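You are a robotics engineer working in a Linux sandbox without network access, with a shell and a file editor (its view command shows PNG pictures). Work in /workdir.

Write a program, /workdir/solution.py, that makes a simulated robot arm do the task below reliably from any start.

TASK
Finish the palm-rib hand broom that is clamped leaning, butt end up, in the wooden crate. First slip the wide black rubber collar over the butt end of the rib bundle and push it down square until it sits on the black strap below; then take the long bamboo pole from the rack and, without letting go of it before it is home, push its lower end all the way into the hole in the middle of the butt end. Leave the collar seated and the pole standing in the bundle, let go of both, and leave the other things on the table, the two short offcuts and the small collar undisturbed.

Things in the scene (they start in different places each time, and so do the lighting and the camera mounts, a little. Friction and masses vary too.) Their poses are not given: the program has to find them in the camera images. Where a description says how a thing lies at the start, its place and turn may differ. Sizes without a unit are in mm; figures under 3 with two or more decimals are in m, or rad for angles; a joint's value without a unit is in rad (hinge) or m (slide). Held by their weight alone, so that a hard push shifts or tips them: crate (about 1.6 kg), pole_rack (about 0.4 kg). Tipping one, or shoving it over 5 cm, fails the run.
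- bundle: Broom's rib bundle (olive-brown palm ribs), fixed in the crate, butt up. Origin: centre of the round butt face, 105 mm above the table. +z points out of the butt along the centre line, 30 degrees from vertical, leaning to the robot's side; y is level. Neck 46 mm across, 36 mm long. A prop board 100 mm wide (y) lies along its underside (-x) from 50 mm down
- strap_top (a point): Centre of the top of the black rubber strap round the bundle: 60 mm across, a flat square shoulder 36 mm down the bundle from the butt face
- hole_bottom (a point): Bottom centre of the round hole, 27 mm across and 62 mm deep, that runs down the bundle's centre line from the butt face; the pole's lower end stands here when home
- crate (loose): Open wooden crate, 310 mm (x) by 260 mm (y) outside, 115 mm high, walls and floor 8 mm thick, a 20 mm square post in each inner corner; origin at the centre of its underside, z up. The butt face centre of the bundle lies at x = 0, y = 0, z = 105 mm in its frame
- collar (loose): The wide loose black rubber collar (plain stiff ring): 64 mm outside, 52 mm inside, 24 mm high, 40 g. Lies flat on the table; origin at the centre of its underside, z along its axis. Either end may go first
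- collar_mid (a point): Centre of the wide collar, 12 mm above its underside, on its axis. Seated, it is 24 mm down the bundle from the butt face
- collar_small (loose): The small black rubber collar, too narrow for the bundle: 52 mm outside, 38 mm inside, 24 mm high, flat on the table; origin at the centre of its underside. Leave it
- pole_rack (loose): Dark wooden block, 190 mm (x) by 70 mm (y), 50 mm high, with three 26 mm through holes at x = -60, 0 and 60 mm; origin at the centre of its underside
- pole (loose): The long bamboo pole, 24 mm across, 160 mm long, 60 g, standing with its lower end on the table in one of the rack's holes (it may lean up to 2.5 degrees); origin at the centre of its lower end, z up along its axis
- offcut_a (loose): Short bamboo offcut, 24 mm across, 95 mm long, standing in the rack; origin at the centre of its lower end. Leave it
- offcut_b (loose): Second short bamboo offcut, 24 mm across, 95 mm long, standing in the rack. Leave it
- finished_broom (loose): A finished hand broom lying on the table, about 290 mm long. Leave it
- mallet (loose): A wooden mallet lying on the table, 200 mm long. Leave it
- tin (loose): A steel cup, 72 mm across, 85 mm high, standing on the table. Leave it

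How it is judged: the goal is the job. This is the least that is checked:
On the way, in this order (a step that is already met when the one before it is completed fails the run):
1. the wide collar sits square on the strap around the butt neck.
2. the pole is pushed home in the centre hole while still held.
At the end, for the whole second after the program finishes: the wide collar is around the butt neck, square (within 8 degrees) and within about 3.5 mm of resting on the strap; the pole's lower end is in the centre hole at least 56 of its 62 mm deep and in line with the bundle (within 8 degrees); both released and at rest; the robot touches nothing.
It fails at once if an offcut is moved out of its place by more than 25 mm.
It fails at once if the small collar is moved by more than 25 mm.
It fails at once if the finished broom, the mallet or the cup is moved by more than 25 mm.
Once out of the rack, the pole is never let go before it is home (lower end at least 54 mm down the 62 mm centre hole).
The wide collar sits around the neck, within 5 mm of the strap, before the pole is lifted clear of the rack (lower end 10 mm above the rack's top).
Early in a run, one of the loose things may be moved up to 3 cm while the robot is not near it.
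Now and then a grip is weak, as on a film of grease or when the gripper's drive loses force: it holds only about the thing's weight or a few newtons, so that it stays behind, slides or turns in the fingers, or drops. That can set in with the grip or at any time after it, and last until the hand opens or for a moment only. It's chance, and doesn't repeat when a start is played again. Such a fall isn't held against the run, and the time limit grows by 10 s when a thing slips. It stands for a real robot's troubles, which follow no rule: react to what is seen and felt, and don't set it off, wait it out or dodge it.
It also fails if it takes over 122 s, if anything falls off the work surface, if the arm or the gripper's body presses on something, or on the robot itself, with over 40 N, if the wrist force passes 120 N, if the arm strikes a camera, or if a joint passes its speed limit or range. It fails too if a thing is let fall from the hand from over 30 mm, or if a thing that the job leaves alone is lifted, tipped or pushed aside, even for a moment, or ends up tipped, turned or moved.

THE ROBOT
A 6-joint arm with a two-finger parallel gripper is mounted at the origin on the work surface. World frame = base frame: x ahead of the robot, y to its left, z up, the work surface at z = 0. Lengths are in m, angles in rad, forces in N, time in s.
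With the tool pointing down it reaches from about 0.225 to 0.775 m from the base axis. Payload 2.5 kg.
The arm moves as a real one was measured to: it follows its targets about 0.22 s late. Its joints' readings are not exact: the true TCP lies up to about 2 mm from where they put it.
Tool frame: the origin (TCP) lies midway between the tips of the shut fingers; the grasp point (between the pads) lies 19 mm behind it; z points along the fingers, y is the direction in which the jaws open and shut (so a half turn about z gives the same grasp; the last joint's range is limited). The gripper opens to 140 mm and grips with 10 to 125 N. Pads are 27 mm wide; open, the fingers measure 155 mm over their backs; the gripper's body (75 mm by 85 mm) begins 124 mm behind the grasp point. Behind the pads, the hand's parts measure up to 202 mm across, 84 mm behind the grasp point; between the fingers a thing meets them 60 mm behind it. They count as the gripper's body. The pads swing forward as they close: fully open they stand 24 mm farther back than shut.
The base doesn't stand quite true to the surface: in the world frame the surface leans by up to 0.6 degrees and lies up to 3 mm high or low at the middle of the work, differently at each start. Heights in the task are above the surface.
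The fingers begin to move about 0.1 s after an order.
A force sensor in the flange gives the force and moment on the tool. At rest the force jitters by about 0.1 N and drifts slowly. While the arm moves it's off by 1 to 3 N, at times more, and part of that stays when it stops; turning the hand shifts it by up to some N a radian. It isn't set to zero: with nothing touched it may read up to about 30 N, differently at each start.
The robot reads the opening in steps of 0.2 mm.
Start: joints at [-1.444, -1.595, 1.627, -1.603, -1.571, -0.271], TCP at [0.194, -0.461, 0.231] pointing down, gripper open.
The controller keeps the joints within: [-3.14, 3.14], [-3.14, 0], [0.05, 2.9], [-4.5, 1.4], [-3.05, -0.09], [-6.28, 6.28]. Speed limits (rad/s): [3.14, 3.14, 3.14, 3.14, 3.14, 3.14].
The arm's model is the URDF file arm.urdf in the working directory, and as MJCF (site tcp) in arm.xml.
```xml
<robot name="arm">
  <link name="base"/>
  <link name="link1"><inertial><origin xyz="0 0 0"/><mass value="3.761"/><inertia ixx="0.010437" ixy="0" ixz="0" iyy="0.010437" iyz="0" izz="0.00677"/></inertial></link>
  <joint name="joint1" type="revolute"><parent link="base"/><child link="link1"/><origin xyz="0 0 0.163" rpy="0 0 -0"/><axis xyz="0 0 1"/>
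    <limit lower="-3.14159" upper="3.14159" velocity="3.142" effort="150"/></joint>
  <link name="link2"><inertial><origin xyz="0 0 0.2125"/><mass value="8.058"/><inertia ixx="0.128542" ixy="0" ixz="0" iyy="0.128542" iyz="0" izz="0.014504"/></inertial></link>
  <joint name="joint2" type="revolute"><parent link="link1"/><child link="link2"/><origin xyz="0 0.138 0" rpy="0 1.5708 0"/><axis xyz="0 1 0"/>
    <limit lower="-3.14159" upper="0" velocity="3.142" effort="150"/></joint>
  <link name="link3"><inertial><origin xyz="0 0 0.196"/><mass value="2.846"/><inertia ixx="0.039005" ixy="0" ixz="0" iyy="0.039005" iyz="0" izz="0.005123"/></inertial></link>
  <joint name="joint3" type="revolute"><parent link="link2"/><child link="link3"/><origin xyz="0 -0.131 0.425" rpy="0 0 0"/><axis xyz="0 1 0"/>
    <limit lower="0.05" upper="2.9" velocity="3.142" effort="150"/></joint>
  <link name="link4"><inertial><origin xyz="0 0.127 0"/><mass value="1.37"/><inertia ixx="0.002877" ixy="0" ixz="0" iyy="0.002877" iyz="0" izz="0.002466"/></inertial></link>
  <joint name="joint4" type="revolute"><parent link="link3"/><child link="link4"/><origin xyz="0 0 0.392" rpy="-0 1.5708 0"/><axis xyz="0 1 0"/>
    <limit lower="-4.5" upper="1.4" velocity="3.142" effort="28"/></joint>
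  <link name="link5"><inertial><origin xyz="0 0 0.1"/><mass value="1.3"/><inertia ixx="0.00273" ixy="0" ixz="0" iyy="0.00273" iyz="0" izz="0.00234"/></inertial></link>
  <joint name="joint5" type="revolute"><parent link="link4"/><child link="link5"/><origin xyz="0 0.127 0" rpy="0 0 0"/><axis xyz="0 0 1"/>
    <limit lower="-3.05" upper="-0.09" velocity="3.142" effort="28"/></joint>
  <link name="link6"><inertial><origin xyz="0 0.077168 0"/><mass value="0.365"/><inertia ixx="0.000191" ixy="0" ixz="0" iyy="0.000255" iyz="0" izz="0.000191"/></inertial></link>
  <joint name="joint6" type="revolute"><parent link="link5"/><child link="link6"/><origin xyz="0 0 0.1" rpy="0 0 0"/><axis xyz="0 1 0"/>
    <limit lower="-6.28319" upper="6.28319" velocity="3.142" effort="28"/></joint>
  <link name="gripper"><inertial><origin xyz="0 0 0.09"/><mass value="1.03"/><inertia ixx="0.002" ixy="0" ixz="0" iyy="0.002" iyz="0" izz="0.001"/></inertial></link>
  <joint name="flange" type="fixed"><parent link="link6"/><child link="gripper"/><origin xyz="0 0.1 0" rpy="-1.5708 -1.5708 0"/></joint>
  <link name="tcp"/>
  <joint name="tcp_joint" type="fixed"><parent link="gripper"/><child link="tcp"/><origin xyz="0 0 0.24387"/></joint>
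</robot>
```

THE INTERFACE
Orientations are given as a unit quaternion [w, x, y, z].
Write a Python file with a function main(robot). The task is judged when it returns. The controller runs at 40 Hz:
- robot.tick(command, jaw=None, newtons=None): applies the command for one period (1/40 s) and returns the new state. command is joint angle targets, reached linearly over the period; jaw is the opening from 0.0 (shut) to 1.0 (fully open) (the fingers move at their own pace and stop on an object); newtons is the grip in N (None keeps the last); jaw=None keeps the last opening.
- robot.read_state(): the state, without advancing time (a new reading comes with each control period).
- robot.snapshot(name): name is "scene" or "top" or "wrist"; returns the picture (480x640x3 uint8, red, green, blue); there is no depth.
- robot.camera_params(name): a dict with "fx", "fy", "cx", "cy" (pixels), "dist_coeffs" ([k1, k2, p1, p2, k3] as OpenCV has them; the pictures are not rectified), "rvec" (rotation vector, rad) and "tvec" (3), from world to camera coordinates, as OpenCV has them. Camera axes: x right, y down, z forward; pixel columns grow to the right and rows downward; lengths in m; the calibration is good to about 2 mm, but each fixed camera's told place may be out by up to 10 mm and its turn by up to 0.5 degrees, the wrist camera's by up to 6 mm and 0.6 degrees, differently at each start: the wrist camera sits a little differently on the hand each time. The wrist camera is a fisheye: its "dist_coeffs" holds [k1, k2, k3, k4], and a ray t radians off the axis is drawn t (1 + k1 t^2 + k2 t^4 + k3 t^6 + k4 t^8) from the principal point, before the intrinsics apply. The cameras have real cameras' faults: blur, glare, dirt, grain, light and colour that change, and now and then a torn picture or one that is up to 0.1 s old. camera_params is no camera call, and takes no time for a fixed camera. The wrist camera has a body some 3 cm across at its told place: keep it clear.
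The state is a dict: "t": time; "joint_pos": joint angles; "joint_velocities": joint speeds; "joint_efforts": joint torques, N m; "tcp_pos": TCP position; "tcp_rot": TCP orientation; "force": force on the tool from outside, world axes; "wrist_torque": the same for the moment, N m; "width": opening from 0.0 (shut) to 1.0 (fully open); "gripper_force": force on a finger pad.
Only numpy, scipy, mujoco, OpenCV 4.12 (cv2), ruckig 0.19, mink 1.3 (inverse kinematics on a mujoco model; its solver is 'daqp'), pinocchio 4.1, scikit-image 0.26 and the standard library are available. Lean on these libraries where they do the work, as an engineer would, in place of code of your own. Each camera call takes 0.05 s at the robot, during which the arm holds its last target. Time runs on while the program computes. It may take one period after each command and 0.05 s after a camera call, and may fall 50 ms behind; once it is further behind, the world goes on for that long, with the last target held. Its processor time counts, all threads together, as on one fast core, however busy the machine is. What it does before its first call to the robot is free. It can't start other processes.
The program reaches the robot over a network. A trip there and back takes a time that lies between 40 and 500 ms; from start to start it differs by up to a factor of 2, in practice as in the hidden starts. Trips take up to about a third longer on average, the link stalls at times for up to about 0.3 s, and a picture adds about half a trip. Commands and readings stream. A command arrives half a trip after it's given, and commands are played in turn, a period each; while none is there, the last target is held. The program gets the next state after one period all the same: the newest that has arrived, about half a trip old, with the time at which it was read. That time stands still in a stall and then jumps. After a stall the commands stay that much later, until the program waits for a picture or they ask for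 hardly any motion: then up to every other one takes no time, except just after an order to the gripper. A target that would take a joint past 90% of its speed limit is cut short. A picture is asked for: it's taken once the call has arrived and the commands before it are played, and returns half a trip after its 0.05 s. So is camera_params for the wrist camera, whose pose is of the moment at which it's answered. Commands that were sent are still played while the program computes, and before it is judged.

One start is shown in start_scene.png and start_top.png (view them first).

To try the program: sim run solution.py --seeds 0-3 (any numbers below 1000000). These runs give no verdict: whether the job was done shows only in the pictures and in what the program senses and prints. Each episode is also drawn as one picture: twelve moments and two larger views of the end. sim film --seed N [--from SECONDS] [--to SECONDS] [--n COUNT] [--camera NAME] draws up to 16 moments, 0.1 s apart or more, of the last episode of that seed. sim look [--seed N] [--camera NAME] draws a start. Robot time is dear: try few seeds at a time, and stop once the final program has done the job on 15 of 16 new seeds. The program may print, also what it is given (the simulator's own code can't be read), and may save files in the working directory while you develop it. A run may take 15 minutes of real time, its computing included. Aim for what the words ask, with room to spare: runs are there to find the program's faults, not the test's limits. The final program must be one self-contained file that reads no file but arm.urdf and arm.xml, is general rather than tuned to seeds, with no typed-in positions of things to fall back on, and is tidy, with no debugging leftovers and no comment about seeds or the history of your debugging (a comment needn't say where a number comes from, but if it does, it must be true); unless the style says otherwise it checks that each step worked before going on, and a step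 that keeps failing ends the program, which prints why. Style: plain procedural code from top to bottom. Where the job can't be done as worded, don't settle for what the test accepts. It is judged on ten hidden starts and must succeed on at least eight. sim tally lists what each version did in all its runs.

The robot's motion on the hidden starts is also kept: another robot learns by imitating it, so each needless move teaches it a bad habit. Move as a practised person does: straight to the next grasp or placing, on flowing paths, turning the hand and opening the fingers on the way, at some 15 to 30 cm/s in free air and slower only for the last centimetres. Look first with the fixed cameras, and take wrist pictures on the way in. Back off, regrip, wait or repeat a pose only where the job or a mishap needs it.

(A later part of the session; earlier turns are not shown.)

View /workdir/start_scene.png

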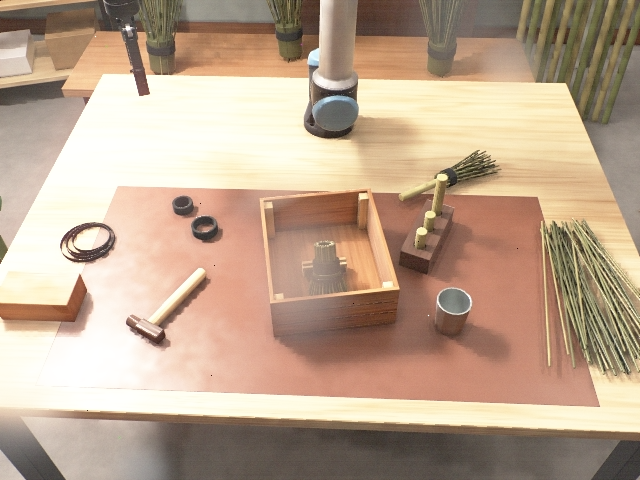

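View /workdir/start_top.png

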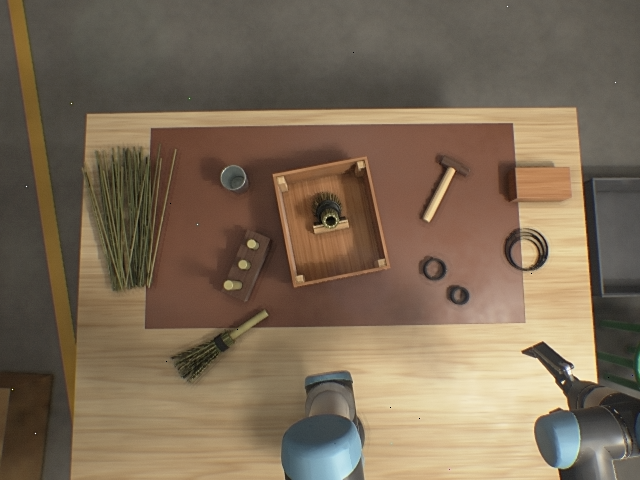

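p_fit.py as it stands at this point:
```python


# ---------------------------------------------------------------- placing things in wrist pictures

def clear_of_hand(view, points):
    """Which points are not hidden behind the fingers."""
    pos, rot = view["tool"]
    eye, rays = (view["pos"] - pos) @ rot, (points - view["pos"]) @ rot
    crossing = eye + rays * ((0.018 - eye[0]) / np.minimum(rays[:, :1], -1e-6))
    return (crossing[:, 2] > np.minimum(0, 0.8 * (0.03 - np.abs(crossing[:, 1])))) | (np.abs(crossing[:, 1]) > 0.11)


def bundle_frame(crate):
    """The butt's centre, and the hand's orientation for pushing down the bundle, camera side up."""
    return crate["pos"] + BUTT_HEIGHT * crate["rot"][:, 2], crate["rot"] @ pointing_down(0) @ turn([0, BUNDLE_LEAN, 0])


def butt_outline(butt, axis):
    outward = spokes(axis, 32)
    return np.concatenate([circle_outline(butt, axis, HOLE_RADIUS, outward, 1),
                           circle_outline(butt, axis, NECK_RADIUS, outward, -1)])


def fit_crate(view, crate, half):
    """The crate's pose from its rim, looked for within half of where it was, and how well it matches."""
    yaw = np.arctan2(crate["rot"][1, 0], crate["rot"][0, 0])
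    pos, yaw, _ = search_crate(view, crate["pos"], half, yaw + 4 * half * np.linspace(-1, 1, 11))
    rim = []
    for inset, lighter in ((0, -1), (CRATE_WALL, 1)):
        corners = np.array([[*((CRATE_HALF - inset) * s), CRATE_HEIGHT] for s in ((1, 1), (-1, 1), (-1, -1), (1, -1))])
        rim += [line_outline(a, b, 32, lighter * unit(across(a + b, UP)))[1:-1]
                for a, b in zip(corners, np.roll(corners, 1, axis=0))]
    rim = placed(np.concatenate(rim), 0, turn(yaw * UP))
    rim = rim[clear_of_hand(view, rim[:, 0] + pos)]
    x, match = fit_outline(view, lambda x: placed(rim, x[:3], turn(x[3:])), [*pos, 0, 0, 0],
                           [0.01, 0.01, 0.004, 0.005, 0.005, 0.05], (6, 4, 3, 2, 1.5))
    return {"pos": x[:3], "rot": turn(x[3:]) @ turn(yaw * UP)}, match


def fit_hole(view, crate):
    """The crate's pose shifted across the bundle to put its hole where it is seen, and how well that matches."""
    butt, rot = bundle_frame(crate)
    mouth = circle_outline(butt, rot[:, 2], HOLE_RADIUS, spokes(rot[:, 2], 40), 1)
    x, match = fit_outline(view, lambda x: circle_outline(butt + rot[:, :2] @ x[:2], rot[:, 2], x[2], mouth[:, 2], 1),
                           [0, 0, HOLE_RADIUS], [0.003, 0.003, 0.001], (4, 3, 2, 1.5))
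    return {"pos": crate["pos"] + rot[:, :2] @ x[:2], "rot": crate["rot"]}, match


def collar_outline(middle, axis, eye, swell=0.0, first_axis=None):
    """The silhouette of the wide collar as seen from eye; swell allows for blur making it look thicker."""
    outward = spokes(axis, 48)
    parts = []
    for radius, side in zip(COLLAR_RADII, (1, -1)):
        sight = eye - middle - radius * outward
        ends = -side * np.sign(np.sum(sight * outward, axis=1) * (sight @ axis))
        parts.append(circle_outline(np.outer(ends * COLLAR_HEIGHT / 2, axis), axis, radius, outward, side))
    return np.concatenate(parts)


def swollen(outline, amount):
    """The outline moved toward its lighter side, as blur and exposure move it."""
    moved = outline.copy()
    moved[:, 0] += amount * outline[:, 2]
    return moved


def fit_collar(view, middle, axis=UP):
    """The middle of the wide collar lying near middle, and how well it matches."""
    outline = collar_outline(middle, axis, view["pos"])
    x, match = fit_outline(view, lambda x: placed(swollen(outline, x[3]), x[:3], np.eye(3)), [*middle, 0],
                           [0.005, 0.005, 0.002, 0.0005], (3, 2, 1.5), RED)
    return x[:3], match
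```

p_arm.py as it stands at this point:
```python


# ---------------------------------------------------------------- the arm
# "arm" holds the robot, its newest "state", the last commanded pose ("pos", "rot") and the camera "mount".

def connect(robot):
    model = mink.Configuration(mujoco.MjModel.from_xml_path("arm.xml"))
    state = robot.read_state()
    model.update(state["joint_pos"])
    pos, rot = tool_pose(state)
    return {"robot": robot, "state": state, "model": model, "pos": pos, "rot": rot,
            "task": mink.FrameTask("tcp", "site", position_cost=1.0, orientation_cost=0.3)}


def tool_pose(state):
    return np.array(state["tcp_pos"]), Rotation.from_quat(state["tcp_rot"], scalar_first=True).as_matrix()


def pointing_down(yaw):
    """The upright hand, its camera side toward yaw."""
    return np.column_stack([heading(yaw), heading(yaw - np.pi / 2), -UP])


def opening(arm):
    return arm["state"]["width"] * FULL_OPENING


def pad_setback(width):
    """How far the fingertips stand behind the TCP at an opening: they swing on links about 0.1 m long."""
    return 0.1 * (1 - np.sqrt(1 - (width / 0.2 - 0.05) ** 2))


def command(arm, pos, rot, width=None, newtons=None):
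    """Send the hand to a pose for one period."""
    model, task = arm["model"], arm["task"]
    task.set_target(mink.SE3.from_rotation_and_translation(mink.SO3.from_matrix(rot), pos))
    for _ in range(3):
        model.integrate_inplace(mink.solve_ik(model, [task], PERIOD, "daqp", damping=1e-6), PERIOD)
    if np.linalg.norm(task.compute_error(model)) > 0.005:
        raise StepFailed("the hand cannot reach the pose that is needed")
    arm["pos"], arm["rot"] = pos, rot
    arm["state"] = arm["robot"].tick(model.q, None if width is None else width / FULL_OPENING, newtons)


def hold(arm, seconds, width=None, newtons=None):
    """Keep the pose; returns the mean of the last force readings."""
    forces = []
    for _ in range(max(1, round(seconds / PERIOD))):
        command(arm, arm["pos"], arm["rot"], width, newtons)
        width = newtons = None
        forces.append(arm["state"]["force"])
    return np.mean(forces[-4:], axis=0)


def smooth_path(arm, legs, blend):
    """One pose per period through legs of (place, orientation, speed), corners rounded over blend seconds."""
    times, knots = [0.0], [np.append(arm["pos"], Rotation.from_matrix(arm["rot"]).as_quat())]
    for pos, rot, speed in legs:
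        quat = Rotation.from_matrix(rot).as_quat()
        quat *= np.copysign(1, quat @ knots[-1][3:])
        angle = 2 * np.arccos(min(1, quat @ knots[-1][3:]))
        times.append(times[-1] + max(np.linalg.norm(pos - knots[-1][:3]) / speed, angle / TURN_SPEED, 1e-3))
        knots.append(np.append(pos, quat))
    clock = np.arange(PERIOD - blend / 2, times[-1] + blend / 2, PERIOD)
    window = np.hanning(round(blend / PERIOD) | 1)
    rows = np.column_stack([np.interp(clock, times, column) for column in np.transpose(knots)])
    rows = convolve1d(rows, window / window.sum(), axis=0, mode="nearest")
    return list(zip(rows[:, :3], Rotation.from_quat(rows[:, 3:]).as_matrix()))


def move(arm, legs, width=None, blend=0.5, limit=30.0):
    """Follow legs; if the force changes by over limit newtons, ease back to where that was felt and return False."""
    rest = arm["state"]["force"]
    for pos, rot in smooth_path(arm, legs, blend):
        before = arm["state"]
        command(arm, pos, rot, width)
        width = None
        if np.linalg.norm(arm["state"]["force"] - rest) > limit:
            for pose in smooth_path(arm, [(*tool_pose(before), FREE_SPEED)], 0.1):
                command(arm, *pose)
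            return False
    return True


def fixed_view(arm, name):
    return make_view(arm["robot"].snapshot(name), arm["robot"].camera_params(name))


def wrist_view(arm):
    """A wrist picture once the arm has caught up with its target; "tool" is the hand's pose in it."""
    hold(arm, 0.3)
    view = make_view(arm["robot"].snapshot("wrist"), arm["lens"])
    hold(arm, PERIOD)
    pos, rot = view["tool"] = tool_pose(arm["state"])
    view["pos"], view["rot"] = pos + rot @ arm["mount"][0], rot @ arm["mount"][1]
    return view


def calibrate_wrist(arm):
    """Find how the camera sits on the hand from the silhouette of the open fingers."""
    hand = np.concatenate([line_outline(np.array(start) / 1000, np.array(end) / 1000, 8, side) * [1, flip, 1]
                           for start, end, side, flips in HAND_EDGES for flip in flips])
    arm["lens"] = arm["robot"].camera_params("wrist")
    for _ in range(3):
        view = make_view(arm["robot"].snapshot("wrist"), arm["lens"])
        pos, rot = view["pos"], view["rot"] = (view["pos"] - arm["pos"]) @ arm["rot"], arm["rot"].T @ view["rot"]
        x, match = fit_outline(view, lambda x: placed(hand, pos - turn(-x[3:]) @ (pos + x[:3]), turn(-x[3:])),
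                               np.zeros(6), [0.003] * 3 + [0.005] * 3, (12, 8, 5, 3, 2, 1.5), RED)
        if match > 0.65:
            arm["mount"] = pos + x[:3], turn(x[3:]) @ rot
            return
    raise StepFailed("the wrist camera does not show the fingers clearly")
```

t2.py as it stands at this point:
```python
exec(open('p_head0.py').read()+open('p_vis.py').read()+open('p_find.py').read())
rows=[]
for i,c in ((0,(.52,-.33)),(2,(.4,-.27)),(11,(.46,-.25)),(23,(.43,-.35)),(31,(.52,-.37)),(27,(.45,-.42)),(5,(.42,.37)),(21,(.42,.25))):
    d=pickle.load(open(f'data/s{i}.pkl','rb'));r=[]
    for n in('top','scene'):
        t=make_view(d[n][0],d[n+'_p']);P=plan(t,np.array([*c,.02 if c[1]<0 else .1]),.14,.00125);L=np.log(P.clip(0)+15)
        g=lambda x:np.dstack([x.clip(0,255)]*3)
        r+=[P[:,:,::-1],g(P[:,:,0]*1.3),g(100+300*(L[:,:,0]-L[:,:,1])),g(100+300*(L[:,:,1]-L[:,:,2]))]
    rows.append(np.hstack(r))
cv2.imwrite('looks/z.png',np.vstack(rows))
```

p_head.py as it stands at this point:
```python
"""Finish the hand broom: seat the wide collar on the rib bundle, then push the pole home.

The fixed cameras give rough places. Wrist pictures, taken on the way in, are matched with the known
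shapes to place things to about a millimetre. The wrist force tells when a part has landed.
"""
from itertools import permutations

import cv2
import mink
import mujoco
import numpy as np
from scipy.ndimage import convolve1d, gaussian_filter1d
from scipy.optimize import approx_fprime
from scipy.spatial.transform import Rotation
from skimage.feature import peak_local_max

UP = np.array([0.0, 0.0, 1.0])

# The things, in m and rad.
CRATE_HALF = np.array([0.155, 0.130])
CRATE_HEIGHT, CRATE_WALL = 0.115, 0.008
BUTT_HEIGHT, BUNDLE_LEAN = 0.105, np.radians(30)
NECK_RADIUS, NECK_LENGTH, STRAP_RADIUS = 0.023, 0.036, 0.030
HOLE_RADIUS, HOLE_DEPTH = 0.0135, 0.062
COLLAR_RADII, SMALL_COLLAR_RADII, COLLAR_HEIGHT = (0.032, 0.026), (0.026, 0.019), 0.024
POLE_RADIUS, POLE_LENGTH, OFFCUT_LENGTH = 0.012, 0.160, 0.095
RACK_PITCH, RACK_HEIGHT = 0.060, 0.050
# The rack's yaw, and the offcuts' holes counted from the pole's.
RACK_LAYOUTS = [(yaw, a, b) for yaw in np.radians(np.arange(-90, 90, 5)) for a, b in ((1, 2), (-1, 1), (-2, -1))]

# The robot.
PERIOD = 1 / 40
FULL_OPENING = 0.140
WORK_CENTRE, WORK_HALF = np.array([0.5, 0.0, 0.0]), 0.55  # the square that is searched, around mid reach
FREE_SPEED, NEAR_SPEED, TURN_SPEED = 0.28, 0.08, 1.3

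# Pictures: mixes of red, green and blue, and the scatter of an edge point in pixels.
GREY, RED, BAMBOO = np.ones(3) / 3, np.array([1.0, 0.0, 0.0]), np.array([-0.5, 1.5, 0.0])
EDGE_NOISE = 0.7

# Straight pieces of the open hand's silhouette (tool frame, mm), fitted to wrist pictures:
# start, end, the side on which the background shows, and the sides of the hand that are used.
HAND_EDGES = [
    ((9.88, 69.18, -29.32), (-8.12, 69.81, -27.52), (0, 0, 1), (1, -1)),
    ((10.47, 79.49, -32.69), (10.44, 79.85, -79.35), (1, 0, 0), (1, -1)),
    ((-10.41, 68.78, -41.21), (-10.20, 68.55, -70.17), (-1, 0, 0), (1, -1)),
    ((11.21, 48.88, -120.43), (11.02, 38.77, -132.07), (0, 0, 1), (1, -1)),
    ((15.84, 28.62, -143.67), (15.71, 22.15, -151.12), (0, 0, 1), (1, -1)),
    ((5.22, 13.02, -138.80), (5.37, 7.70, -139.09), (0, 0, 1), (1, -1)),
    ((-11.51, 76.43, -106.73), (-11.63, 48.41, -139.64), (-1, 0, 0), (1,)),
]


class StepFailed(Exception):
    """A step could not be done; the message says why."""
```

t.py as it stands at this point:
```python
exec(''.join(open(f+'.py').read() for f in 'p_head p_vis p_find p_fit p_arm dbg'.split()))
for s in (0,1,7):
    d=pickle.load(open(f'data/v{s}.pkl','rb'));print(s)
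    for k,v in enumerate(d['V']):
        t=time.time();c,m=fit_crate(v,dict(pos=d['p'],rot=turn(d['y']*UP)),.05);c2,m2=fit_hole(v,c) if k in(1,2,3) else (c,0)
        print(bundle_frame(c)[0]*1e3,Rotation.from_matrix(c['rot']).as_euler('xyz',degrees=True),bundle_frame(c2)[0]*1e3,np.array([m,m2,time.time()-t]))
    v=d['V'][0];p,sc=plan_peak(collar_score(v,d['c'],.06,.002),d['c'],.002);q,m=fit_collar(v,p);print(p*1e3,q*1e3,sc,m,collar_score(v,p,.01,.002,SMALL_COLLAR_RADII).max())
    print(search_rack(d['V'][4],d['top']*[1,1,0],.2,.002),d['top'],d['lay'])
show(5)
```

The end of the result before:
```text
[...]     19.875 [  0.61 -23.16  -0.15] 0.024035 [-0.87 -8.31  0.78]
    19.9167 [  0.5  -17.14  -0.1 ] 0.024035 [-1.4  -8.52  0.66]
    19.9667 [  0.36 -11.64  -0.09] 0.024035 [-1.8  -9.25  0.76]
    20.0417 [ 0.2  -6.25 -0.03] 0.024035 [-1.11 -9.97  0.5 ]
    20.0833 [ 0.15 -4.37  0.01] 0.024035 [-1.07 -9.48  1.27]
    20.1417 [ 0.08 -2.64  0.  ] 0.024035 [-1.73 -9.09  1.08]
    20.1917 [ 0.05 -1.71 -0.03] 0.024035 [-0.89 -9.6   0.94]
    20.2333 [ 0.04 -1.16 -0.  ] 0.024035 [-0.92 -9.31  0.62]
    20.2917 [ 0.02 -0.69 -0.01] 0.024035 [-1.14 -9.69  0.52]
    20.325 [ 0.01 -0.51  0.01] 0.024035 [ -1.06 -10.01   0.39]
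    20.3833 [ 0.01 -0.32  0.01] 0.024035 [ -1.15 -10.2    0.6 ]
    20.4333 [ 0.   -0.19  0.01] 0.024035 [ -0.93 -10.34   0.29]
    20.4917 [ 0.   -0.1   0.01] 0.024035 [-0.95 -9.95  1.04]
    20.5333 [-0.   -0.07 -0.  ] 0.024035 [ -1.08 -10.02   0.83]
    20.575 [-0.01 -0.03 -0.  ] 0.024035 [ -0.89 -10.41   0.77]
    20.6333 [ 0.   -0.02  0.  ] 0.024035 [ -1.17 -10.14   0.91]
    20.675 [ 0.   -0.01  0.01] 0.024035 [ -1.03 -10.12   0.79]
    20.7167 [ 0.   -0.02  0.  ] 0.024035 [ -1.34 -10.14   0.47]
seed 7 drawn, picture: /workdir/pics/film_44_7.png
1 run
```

```bash
cd /workdir; python - <<'E'
s=open('p_fit.py').read()
a=s.index('def butt_outline');b=s.index('def fit_crate');s=s[:a]+s[b:]
s=s[:s.index('def collar_outline')]+'''def collar_outline(middle, axis, swell):
    """The wide collar's face on the side of axis; swell allows for blur making it look broader."""
    face, outward = middle + COLLAR_HEIGHT / 2 * axis, spokes(axis, 48)
    return np.concatenate([circle_outline(face, axis, radius + side * swell, outward, side)
                           for radius, side in zip(COLLAR_RADII, (1, -1))])


def ground_tint(view, point):
    """A colour mix in which the brown ground around point, lit or shaded, is lighter than grey rubber."""
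    around = np.median(plan(view, point, 0.06, 0.004), axis=(0, 1)) + 1
    return np.array([2, -0.8 * around[0] / around[1], -0.8 * around[0] / around[2]])


def fit_collar(view, middle, axis=UP):
    """The middle of the wide collar lying near middle, and how well it matches."""
    x, match = fit_outline(view, lambda x: collar_outline(x[:3], axis, x[3]), [*middle, 0],
                           [0.005, 0.005, 0.002, 0.0005], (4, 3, 2, 2), ground_tint(view, middle))
    return x[:3], match


def fit_pole_top(view, top, axis):
    """The centre of the pole's upper end near top, and how well it matches."""
    outward = spokes(axis, 32)
    x, match = fit_outline(view, lambda x: circle_outline(x[:3], axis, x[3], outward, -1), [*top, POLE_RADIUS],
                           [0.005, 0.005, 0.001, 0.0005], (3, 2, 1.5))
    return x[:3], match
'''
open('p_fit.py','w').write(s)
s=open('p_arm.py').read()
s=s.replace("def wrist_view(arm):","def wrist_view(arm, settle=0.45):").replace("hold(arm, 0.3)","hold(arm, settle)")
open('p_arm.py','w').write(s)
E
cat > p_probe.py <<'E'
import pickle
np.set_printoptions(precision=2,suppress=True,linewidth=170)
def main(robot):
    cv2.setNumThreads(1)
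    arm=connect(robot);t=fixed_view(arm,'top');s=fixed_view(arm,'scene');calibrate_wrist(arm)
    p,y,v=search_crate(t,WORK_CENTRE,.35,np.radians(np.arange(-40,41,2.5)))
    s['pos']+=p-search_crate(s,p,.04,[y])[0];crate=dict(pos=p,rot=turn(y*UP))
    c,sm,_=search_collars(t,s,crate);top,lay,_=search_rack(t,WORK_CENTRE,WORK_HALF,.004,s)
    V=[];F=FREE_SPEED;N=NEAR_SPEED
    def look(s=.5):
        V.append(wrist_view(arm,s));return V[-1]
    def push(a,b,R,sp):
        f0=hold(arm,.1)
        for i,(p,r) in enumerate(smooth_path(arm,[(a,R,.04),(b,R,sp)],.2)+[(b,R)]*30):
            command(arm,p,r);st=arm['state']
            if i%4==0:print('%.2f'%st['t'],(p-b)@R[:,2]*1e3//.1/10,(st['tcp_pos']-b)@R*1e3,(st['force']-f0)@R)
    def close():
        hold(arm,.025,0,25)
        for k in range(10):hold(arm,.1);print(arm['state']['t'],opening(arm),arm['state']['gripper_force'],arm['state']['force'])
    D=pointing_down(0.3)
    move(arm,[(c*[1,1,0]+.14*UP-.045*D[:,0],D,F)],.08);v=look()
    c,m=fit_collar(v,plan_peak(collar_score(v,c,.06,.002),c,.002)[0]);print(c*1e3,m)
    g=c-.008*UP
    move(arm,[(g+.09*UP,D,F),(g+.03*UP,D,F),(g,D,N)]);close()
    b,R=bundle_frame(crate)
    move(arm,[(g+.18*UP,D,F),(b-.09*R[:,2]-.04*R[:,0],R,F)]);v=look()
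    crate,m=fit_crate(v,crate,.05);crate,m2=fit_hole(v,crate);b,R=bundle_frame(crate);print(b*1e3,m,m2)
    move(arm,[(b-.04*R[:,2],R,.15),(b-.012*R[:,2],R,N)]);hold(arm,.3)
    push(b+.026*R[:,2],b+.035*R[:,2],R,.01)
    hold(arm,.1,.085);v=look(.4);crate,m=fit_crate(v,crate,.02);crate,m2=fit_hole(v,crate);b,R=bundle_frame(crate);print(b*1e3,m,m2)
    D=pointing_down(y)
    move(arm,[(b-.1*R[:,2],R,.2),(top+.05*UP-.04*D[:,0],D,F)]);hold(arm,.025,.046);v=look()
    top,_,m=search_rack(v,top*[1,1,0]+crate['pos'][2]*UP,.2,.002);top,m2=fit_pole_top(v,top,UP);print(top*1e3,m,m2)
    g=top-.05*UP
    move(arm,[(top+.025*UP,D,.15),(g,D,.12)]);close()
    move(arm,[(g+.06*UP,D,.12),(g+.18*UP,D,F),(b-.14*R[:,2]-.033*R[:,0],R,F)]);v=look(.6)
    crate,m=fit_crate(v,crate,.02);crate,m2=fit_hole(v,crate);b,R=bundle_frame(crate);print(b*1e3,m,m2)
    move(arm,[(b-.13*R[:,2],R,N)]);look(.6)
    push(b-.055*R[:,2],b-.045*R[:,2],R,.01);look(.1)
    hold(arm,.1,.05);look(.4);move(arm,[(b-.15*R[:,2],R,.15)])
    pickle.dump(dict(V=V,crate=crate,c=c,top=top),open('data/v.pkl','wb'))
E
cat p_head.py p_vis.py p_find.py p_fit.py p_arm.py p_probe.py > probe1.py; sim run probe1.py --seeds 3; mv data/v.pkl data/w3.pkl
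python -c "
import cv2,numpy as np,pickle
L=[cv2.resize(v['image'][180:340,250:410,::-1],None,fx=3,fy=3,interpolation=cv2.INTER_CUBIC) for v in pickle.load(open(f'data/w3.pkl','rb'))['V']]
cv2.imwrite('looks/z.png',np.vstack([np.hstack(L[:4]),np.hstack(L[4:8])]))"
```

View /workdir/looks/z.png

```text
seed 3: ran (35.18 s, 0.41 s of it while the program computed)
  peaks (forces smoothed over 0.04 s; joint_speed as a share of its limit): {'wrist_N': 24.67, 'joint_speed': 0.35}
  printed:
    [ 532.93 -377.49    6.48] 0.7155970899705011
    5.95 0.08004700000000001 0.0 [ 3.64 -0.17  0.05]
    6.0333 0.08004700000000001 0.0 [2.84 0.22 0.25]
    6.1333 0.08004700000000001 0.0 [3.09 0.08 0.27]
    6.2417 0.068134 0.0 [ 2.81 -0.29  0.89]
    6.3333 0.062909 23.48674360953737 [-2.23  4.49 15.66]
    6.4417 0.062909 23.679946714239932 [-3.26  5.82 18.64]
    6.55 0.062909 23.752748710305696 [-3.85  5.98 19.43]
    6.6333 0.062909 23.775944296037324 [-3.67  6.52 20.12]
    6.75 0.062909 23.789996106115723 [-3.94  6.59 20.28]
    6.8417 0.062909 23.795551414459624 [-4.07  6.29 20.43]
    [518.26  16.81 103.29] 0.8158138504152611 0.9662576947437618
    12.06 -47.1 [ -0.23   0.   -48.85] [ 0.02  0.16 -0.55]
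    12.15 -45.9 [ -0.14  -0.01 -47.83] [ 0.05  0.09 -0.36]
    12.27 -42.1 [ -0.1   -0.01 -47.29] [-0.15  0.03 -0.67]
    12.38 -38.0 [ -0.07  -0.01 -47.09] [-0.16  0.11 -0.56]
    12.47 -34.0 [ -0.07  -0.01 -46.98] [-0.16  0.18 -0.45]
    12.57 -30.1 [ -0.04   0.   -46.23] [ 0.41 -0.32 -0.54]
    12.68 -26.0 [  0.02   0.01 -44.13] [ 0.09  0.08 -0.35]
    12.77 -22.1 [ -0.02   0.02 -41.27] [ 0.2   0.11 -0.97]
    12.87 -18.1 [ -0.02   0.01 -37.67] [-0.11 -0.08 -0.58]
    12.97 -14.0 [ -0.03   0.01 -33.84] [0.19 0.12 0.23]
    13.07 -10.2 [ -0.03   0.01 -29.57] [-0.23  0.44 -0.52]
    13.16 -8.3 [ -0.02   0.01 -26.27] [-0.16 -0.12 -0.3 ]
    13.28 -7.3 [ -0.04   0.01 -21.81] [-0.52  0.93 -0.72]
    13.38 -6.3 [ -0.04   0.01 -18.21] [ 1.06  0.16 -0.38]
    13.47 -5.3 [ -0.03   0.01 -14.51] [ 0.22  0.24 -0.52]
    13.57 -4.3 [ -0.09  -0.   -11.39] [-0.41 -0.29  0.18]
    13.68 -3.3 [-0.11 -0.01 -9.25] [ 0.19  0.04 -0.21]
    13.76 -2.3 [-0.09 -0.01 -7.97] [-0.25  0.03 -0.96]
    13.86 -1.3 [-0.08 -0.01 -6.73] [ 0.05  0.39 -0.39]
    13.96 -0.3 [-0.04  0.01 -5.65] [ 0.21 -0.24 -0.73]
    14.07 0.0 [-0.06 -0.02 -4.51] [-0.25 -0.43 -0.67]
    14.18 0.0 [-0.07 -0.02 -3.39] [ 0.18 -0.1  -0.52]
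    14.25 0.0 [-0.08 -0.01 -2.63] [-0.04 -0.35 -0.31]
    14.35 0.0 [-0.09 -0.01 -1.64] [ 0.26  0.42 -0.11]
    14.46 0.0 [-0.06 -0.   -0.77] [-1.01  0.05 -5.25]
    14.57 0.0 [ 0.2   0.01 -0.49] [ -2.49  -0.72 -11.46]
    14.66 0.0 [ 0.32  0.02 -0.41] [ -2.58  -0.79 -12.15]
    14.77 0.0 [ 0.38  0.01 -0.35] [ -2.83  -0.76 -12.53]
    [519.79  16.45 103.83] 0.8158107507387913 0.865326547103973
    [525.86 289.4  158.79] 0.9294571578056753 0.8598717327318026
    20.4833 0.04598 0.0 [3.54 0.02 0.45]
    20.5833 0.04598 0.0 [3.96 0.38 0.19]
    20.675 0.04598 0.0 [3.13 0.12 0.45]
    20.7583 0.045144000000000004 0.0 [ 3.21 -0.27  0.01]
    20.8667 0.023199 24.185844361782074 [ 3.39 -0.04  6.05]
    20.975 0.023199 24.548272490501404 [ 1.77 -0.16 10.65]
    21.075 0.023199 24.67001885175705 [ 1.28 -0.46 12.17]
    21.1833 0.023199 24.721560180187225 [ 1.1  -0.43 12.25]
    21.2833 0.023199 24.740595817565918 [ 1.01 -0.78 12.83]
    21.3833 0.023199 24.748725593090057 [ 1.32 -0.6  12.96]
    [518.69  16.16 102.86] 0.8054359406863906 0.9628494591612853
    27.05 -85.1 [ -0.1   -0.02 -84.95] [ 0.06 -0.03 -0.06]
    27.17 -83.9 [ -0.1   -0.01 -84.95] [-0.05  0.15  0.2 ]
    27.26 -80.1 [ -0.11  -0.03 -84.94] [-0.12  0.35  0.26]
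    27.34 -76.1 [ -0.11  -0.01 -84.94] [0.03 0.05 0.33]
    27.47 -72.1 [ -0.09  -0.01 -84.91] [-0.01  0.    0.15]
    27.57 -68.1 [ -0.07   0.03 -84.29] [-0.36  0.11  0.45]
    27.67 -64.1 [ -0.03   0.02 -82.31] [ 0.08  0.76 -0.3 ]
    27.77 -60.1 [ -0.04   0.03 -79.24] [-0.26  0.74 -0.16]
    27.87 -56.1 [ -0.06   0.02 -75.63] [ 0.32  0.74 -0.32]
    27.96 -52.1 [ -0.06   0.03 -72.13] [ 0.2   0.39 -0.43]
    28.07 -48.1 [ -0.06   0.02 -67.87] [-0.03  0.45 -0.11]
    28.17 -44.1 [ -0.07   0.01 -63.89] [0.44 0.15 0.06]
    28.26 -40.1 [ -0.06   0.02 -60.25] [-0.06  0.34  0.36]
    28.37 -36.1 [ -0.07   0.01 -55.91] [ 0.09 -0.17 -0.52]
    28.45 -32.1 [ -0.08   0.02 -52.58] [ 0.25 -0.37  0.32]
    28.57 -28.1 [ -0.07   0.02 -47.91] [0.29 0.01 0.29]
    28.66 -24.1 [ -0.06   0.03 -44.25] [ 0.14  0.27 -0.22]
    28.77 -20.1 [ -0.08   0.03 -39.92] [ 0.49 -0.03 -0.44]
    28.87 -16.1 [ -0.07   0.02 -35.92] [-0.07 -0.21 -0.05]
    28.97 -12.1 [ -0.07   0.02 -31.91] [-0.02  0.69  0.22]
    29.06 -9.6 [ -0.08   0.02 -28.24] [0.1  0.01 0.14]
    29.17 -8.6 [ -0.08   0.02 -23.92] [ 0.43 -0.16  0.11]
    29.27 -7.6 [ -0.09   0.01 -19.91] [ 0.26  0.47 -0.79]
    29.37 -6.6 [ -0.09   0.01 -15.97] [ 0.48  0.27 -0.48]
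    29.45 -5.6 [ -0.12   0.01 -13.13] [ 0.86 -0.18  0.01]
    29.57 -4.6 [ -0.14  -0.01 -10.41] [ 0.76 -0.26  0.04]
    29.66 -3.6 [-0.12 -0.02 -8.97] [ 0.36  0.01 -0.16]
    29.77 -2.6 [-0.15 -0.02 -7.59] [ 0.27 -0.1   0.12]
    29.86 -1.6 [-0.11 -0.   -6.59] [ 0.35  0.08 -0.44]
    29.96 -0.6 [-0.11 -0.01 -5.56] [ 0.33  0.21 -0.6 ]
    30.05 -0.1 [-0.1  -0.01 -4.67] [ 0.64  0.26 -0.31]
    30.17 0.0 [-0.1  -0.01 -3.52] [ 0.62  0.32 -0.62]
    30.26 0.0 [ 0.51  0.06 -3.02] [ -1.68  -1.03 -16.22]
    30.37 0.0 [ 0.99  0.14 -2.27] [ -0.31  -0.75 -18.95]
    30.47 0.0 [ 1.44  0.22 -1.74] [  0.31  -0.27 -22.15]
    30.53 0.0 [ 1.66  0.24 -1.56] [  0.31  -0.52 -23.57]
    30.67 0.0 [ 1.86  0.28 -1.35] [  0.74  -0.98 -24.84]
    30.77 0.0 [ 1.9   0.26 -1.29] [  0.81  -0.82 -25.2 ]
    30.86 0.0 [ 1.94  0.26 -1.27] [  0.81  -1.22 -25.29]
seed 3 drawn, picture: /workdir/pics/film_45_3.png
1 run
[ WARN:0@0.034] global loadsave.cpp:1063 imwrite_ Unsupported depth image for selected encoder is fallbacked to CV_8U.
```

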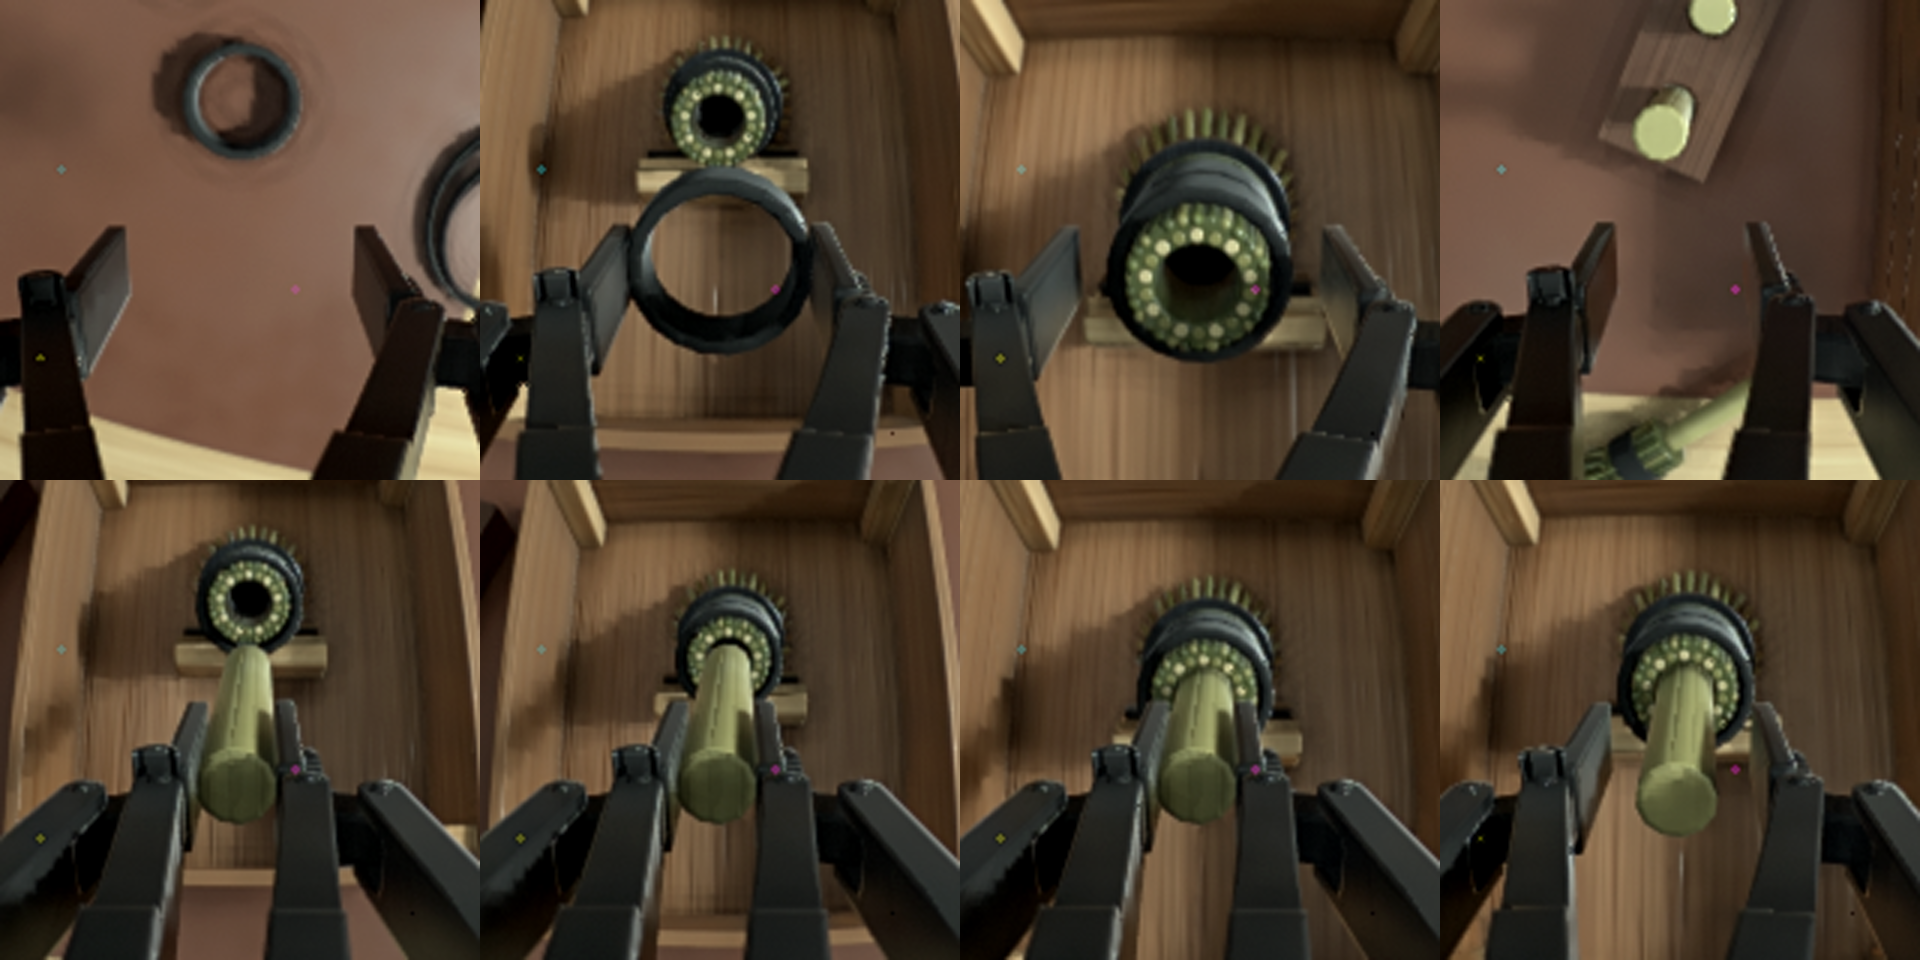

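```bash
cd /workdir; python - <<'E'
s=open('p_fit.py').read()
s=s.replace("collar_outline","collar_face")
s+='''

# ---------------------------------------------------------------- a part in the fingers
# A part's pose is (tip, axis): the centre of the end that goes first, and the direction in which it goes.

def collar_silhouette(tip, axis, eye):
    outward, parts = spokes(axis, 40), []
    for radius, side in zip(COLLAR_RADII, (1, -1)):
        sight = eye - tip - radius * outward
        at_rear = side * np.sum(sight * outward, axis=1) * (sight @ axis) > 0
        parts.append(circle_outline(tip - np.outer(at_rear, COLLAR_HEIGHT * axis), axis, radius, outward, side))
    return np.concatenate(parts)


def pole_silhouette(tip, axis, eye):
    top, facing = tip - POLE_LENGTH * axis, unit(across(eye - tip, axis))
    flank = np.cross(axis, facing)
    parts = [line_outline(top + POLE_RADIUS * side, tip + POLE_RADIUS * side, 18, -side) for side in (flank, -flank)]
    for end, outward, count in ((top, -axis, 24), (tip, axis, 12)):
        angles = np.linspace(0.3, np.pi - 0.3, count) * -np.sign((eye - end) @ outward)
        arc = np.outer(np.cos(angles), flank) + np.outer(np.sin(angles), facing)
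        parts.append(circle_outline(end, axis, POLE_RADIUS, arc, -1))
    return np.concatenate(parts)


def contrast(view, outline, shifts, tint):
    """For each shift of the outline, how well its lighter side is indeed lighter (-1 to 1)."""
    grey = cv2.GaussianBlur(view["image"] @ tint.astype(np.float32), (0, 0), 0.8)
    light, dark = (sample(grey, project(view, outline[:, 0] + gap * outline[:, 2] + shifts[:, None])
                          .reshape(len(shifts), -1, 2)) for gap in (0.002, -0.002))
    return np.mean((light - dark) / np.hypot(light - dark, 12), axis=1)


def fit_part(view, silhouette, tint, tip, axis, spread):
    """Refine a part's world pose; spread is for shifts along, then turns about, the tool's axes."""
    pivot, rot = view["tool"]
    outline = placed(silhouette(tip, axis, view["pos"]), -pivot, np.eye(3))

    def model(x):
        swollen = outline + x[6] * outline[:, 2:] * [[1], [0], [0]]
        return placed(swollen, pivot + rot @ x[:3], turn(rot @ x[3:6]))

    x, match = fit_outline(view, model, np.zeros(7), [*spread, 0.0003], (4, 3, 2, 1.5), tint)
    change = turn(rot @ x[3:6])
    return pivot + rot @ x[:3] + change @ (tip - pivot), change @ axis, match


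def fit_held(view, silhouette, tint, held):
    """The pose of the held part in the tool frame, even if it has slid or turned between the pads."""
    pos, rot = view["tool"]
    tip, axis, match = fit_part(view, silhouette, tint, pos + rot @ held[0], rot @ held[1],
                                [0.002, 0.001, 0.001, 0.005, 0.015, 0.005])
    if match < 0.7:
        shifts = np.mgrid[-0.012:0.0121:0.002, 0:1, -0.045:0.0601:0.003].reshape(3, -1).T @ rot.T
        guesses = []
        for pitch in np.radians(np.arange(-36, 37, 2)):
            swing = rot @ turn([0, pitch, 0])
            guess = pos + rot @ GRASP_POINT + swing @ (held[0] - GRASP_POINT), swing @ held[1]
            scores = contrast(view, silhouette(*guess, view["pos"]), shifts, tint)
            guesses.append((scores.max(), guess[0] + shifts[scores.argmax()], guess[1]))
        slipped = fit_part(view, silhouette, tint, *max(guesses, key=lambda guess: guess[0])[1:],
                           [0.003, 0.001, 0.004, 0.005, 0.04, 0.005])
        if slipped[2] > match + 0.08:
            tip, axis, match = slipped
    return (tip - pos) @ rot, axis @ rot
'''
open('p_fit.py','w').write(s)
s=open('p_head.py').read()
s=s.replace("FULL_OPENING = 0.140\n","FULL_OPENING, GRIP_NEWTONS = 0.140, 25\nGRASP_POINT = np.array([0.0, 0.0, -0.019])\n")
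s=s.replace("EDGE_NOISE =","OLIVE = np.array([-1.0, 1.6, -0.3])\nEDGE_NOISE =")
s+='''
class GripLost(Exception):
    """The fingers do not hold the part, or no longer."""

'''
open('p_head.py','w').write(s)
E
cat > t.py <<'E'
exec(''.join(open(f+'.py').read() for f in 'p_head p_vis p_find p_fit p_arm dbg'.split()))
cv2.setNumThreads(1)
V=pickle.load(open(f'data/w3.pkl','rb'))['V']
for k,sh,ti,z in((1,collar_silhouette,RED,.003),(1,collar_silhouette,RED,.023),(4,pole_silhouette,OLIVE,.11),(5,pole_silhouette,OLIVE,.11),(6,pole_silhouette,OLIVE,.11),(4,pole_silhouette,OLIVE,.10),(4,pole_silhouette,OLIVE,.08),(2,collar_silhouette,RED,.003)):
    t=time.time();h=fit_held(V[k],sh,ti,(z*UP,UP));print(k,h[0]*1e3,h[1]*57.3,time.time()-t)
show()
E
python t.py
```

View /workdir/looks/z.png

```text
1 [ 0.63 -0.06  4.12] [-0.16  0.03 57.3 ] 0.013847827911376953
1 [-0.55 -0.16  6.7 ] [-2.24  0.02 57.26] 0.4028019905090332
4 [  1.31   0.17 110.27] [-0.09 -0.34 57.3 ] 0.36751604080200195
5 [  1.55   0.28 110.29] [ 0.06 -0.29 57.3 ] 0.36112236976623535
6 [  4.06   0.66 110.24] [ 0.99 -0.16 57.29] 0.365814208984375
4 [  2.69   0.32 100.3 ] [-1.    0.17 57.29] 0.3684847354888916
4 [ -3.9   -0.12 137.62] [ 2.97 -0.09 57.22] 0.36571764945983887
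2 [-1.38  0.06  4.08] [ 0.63  0.01 57.3 ] 0.4034111499786377
```

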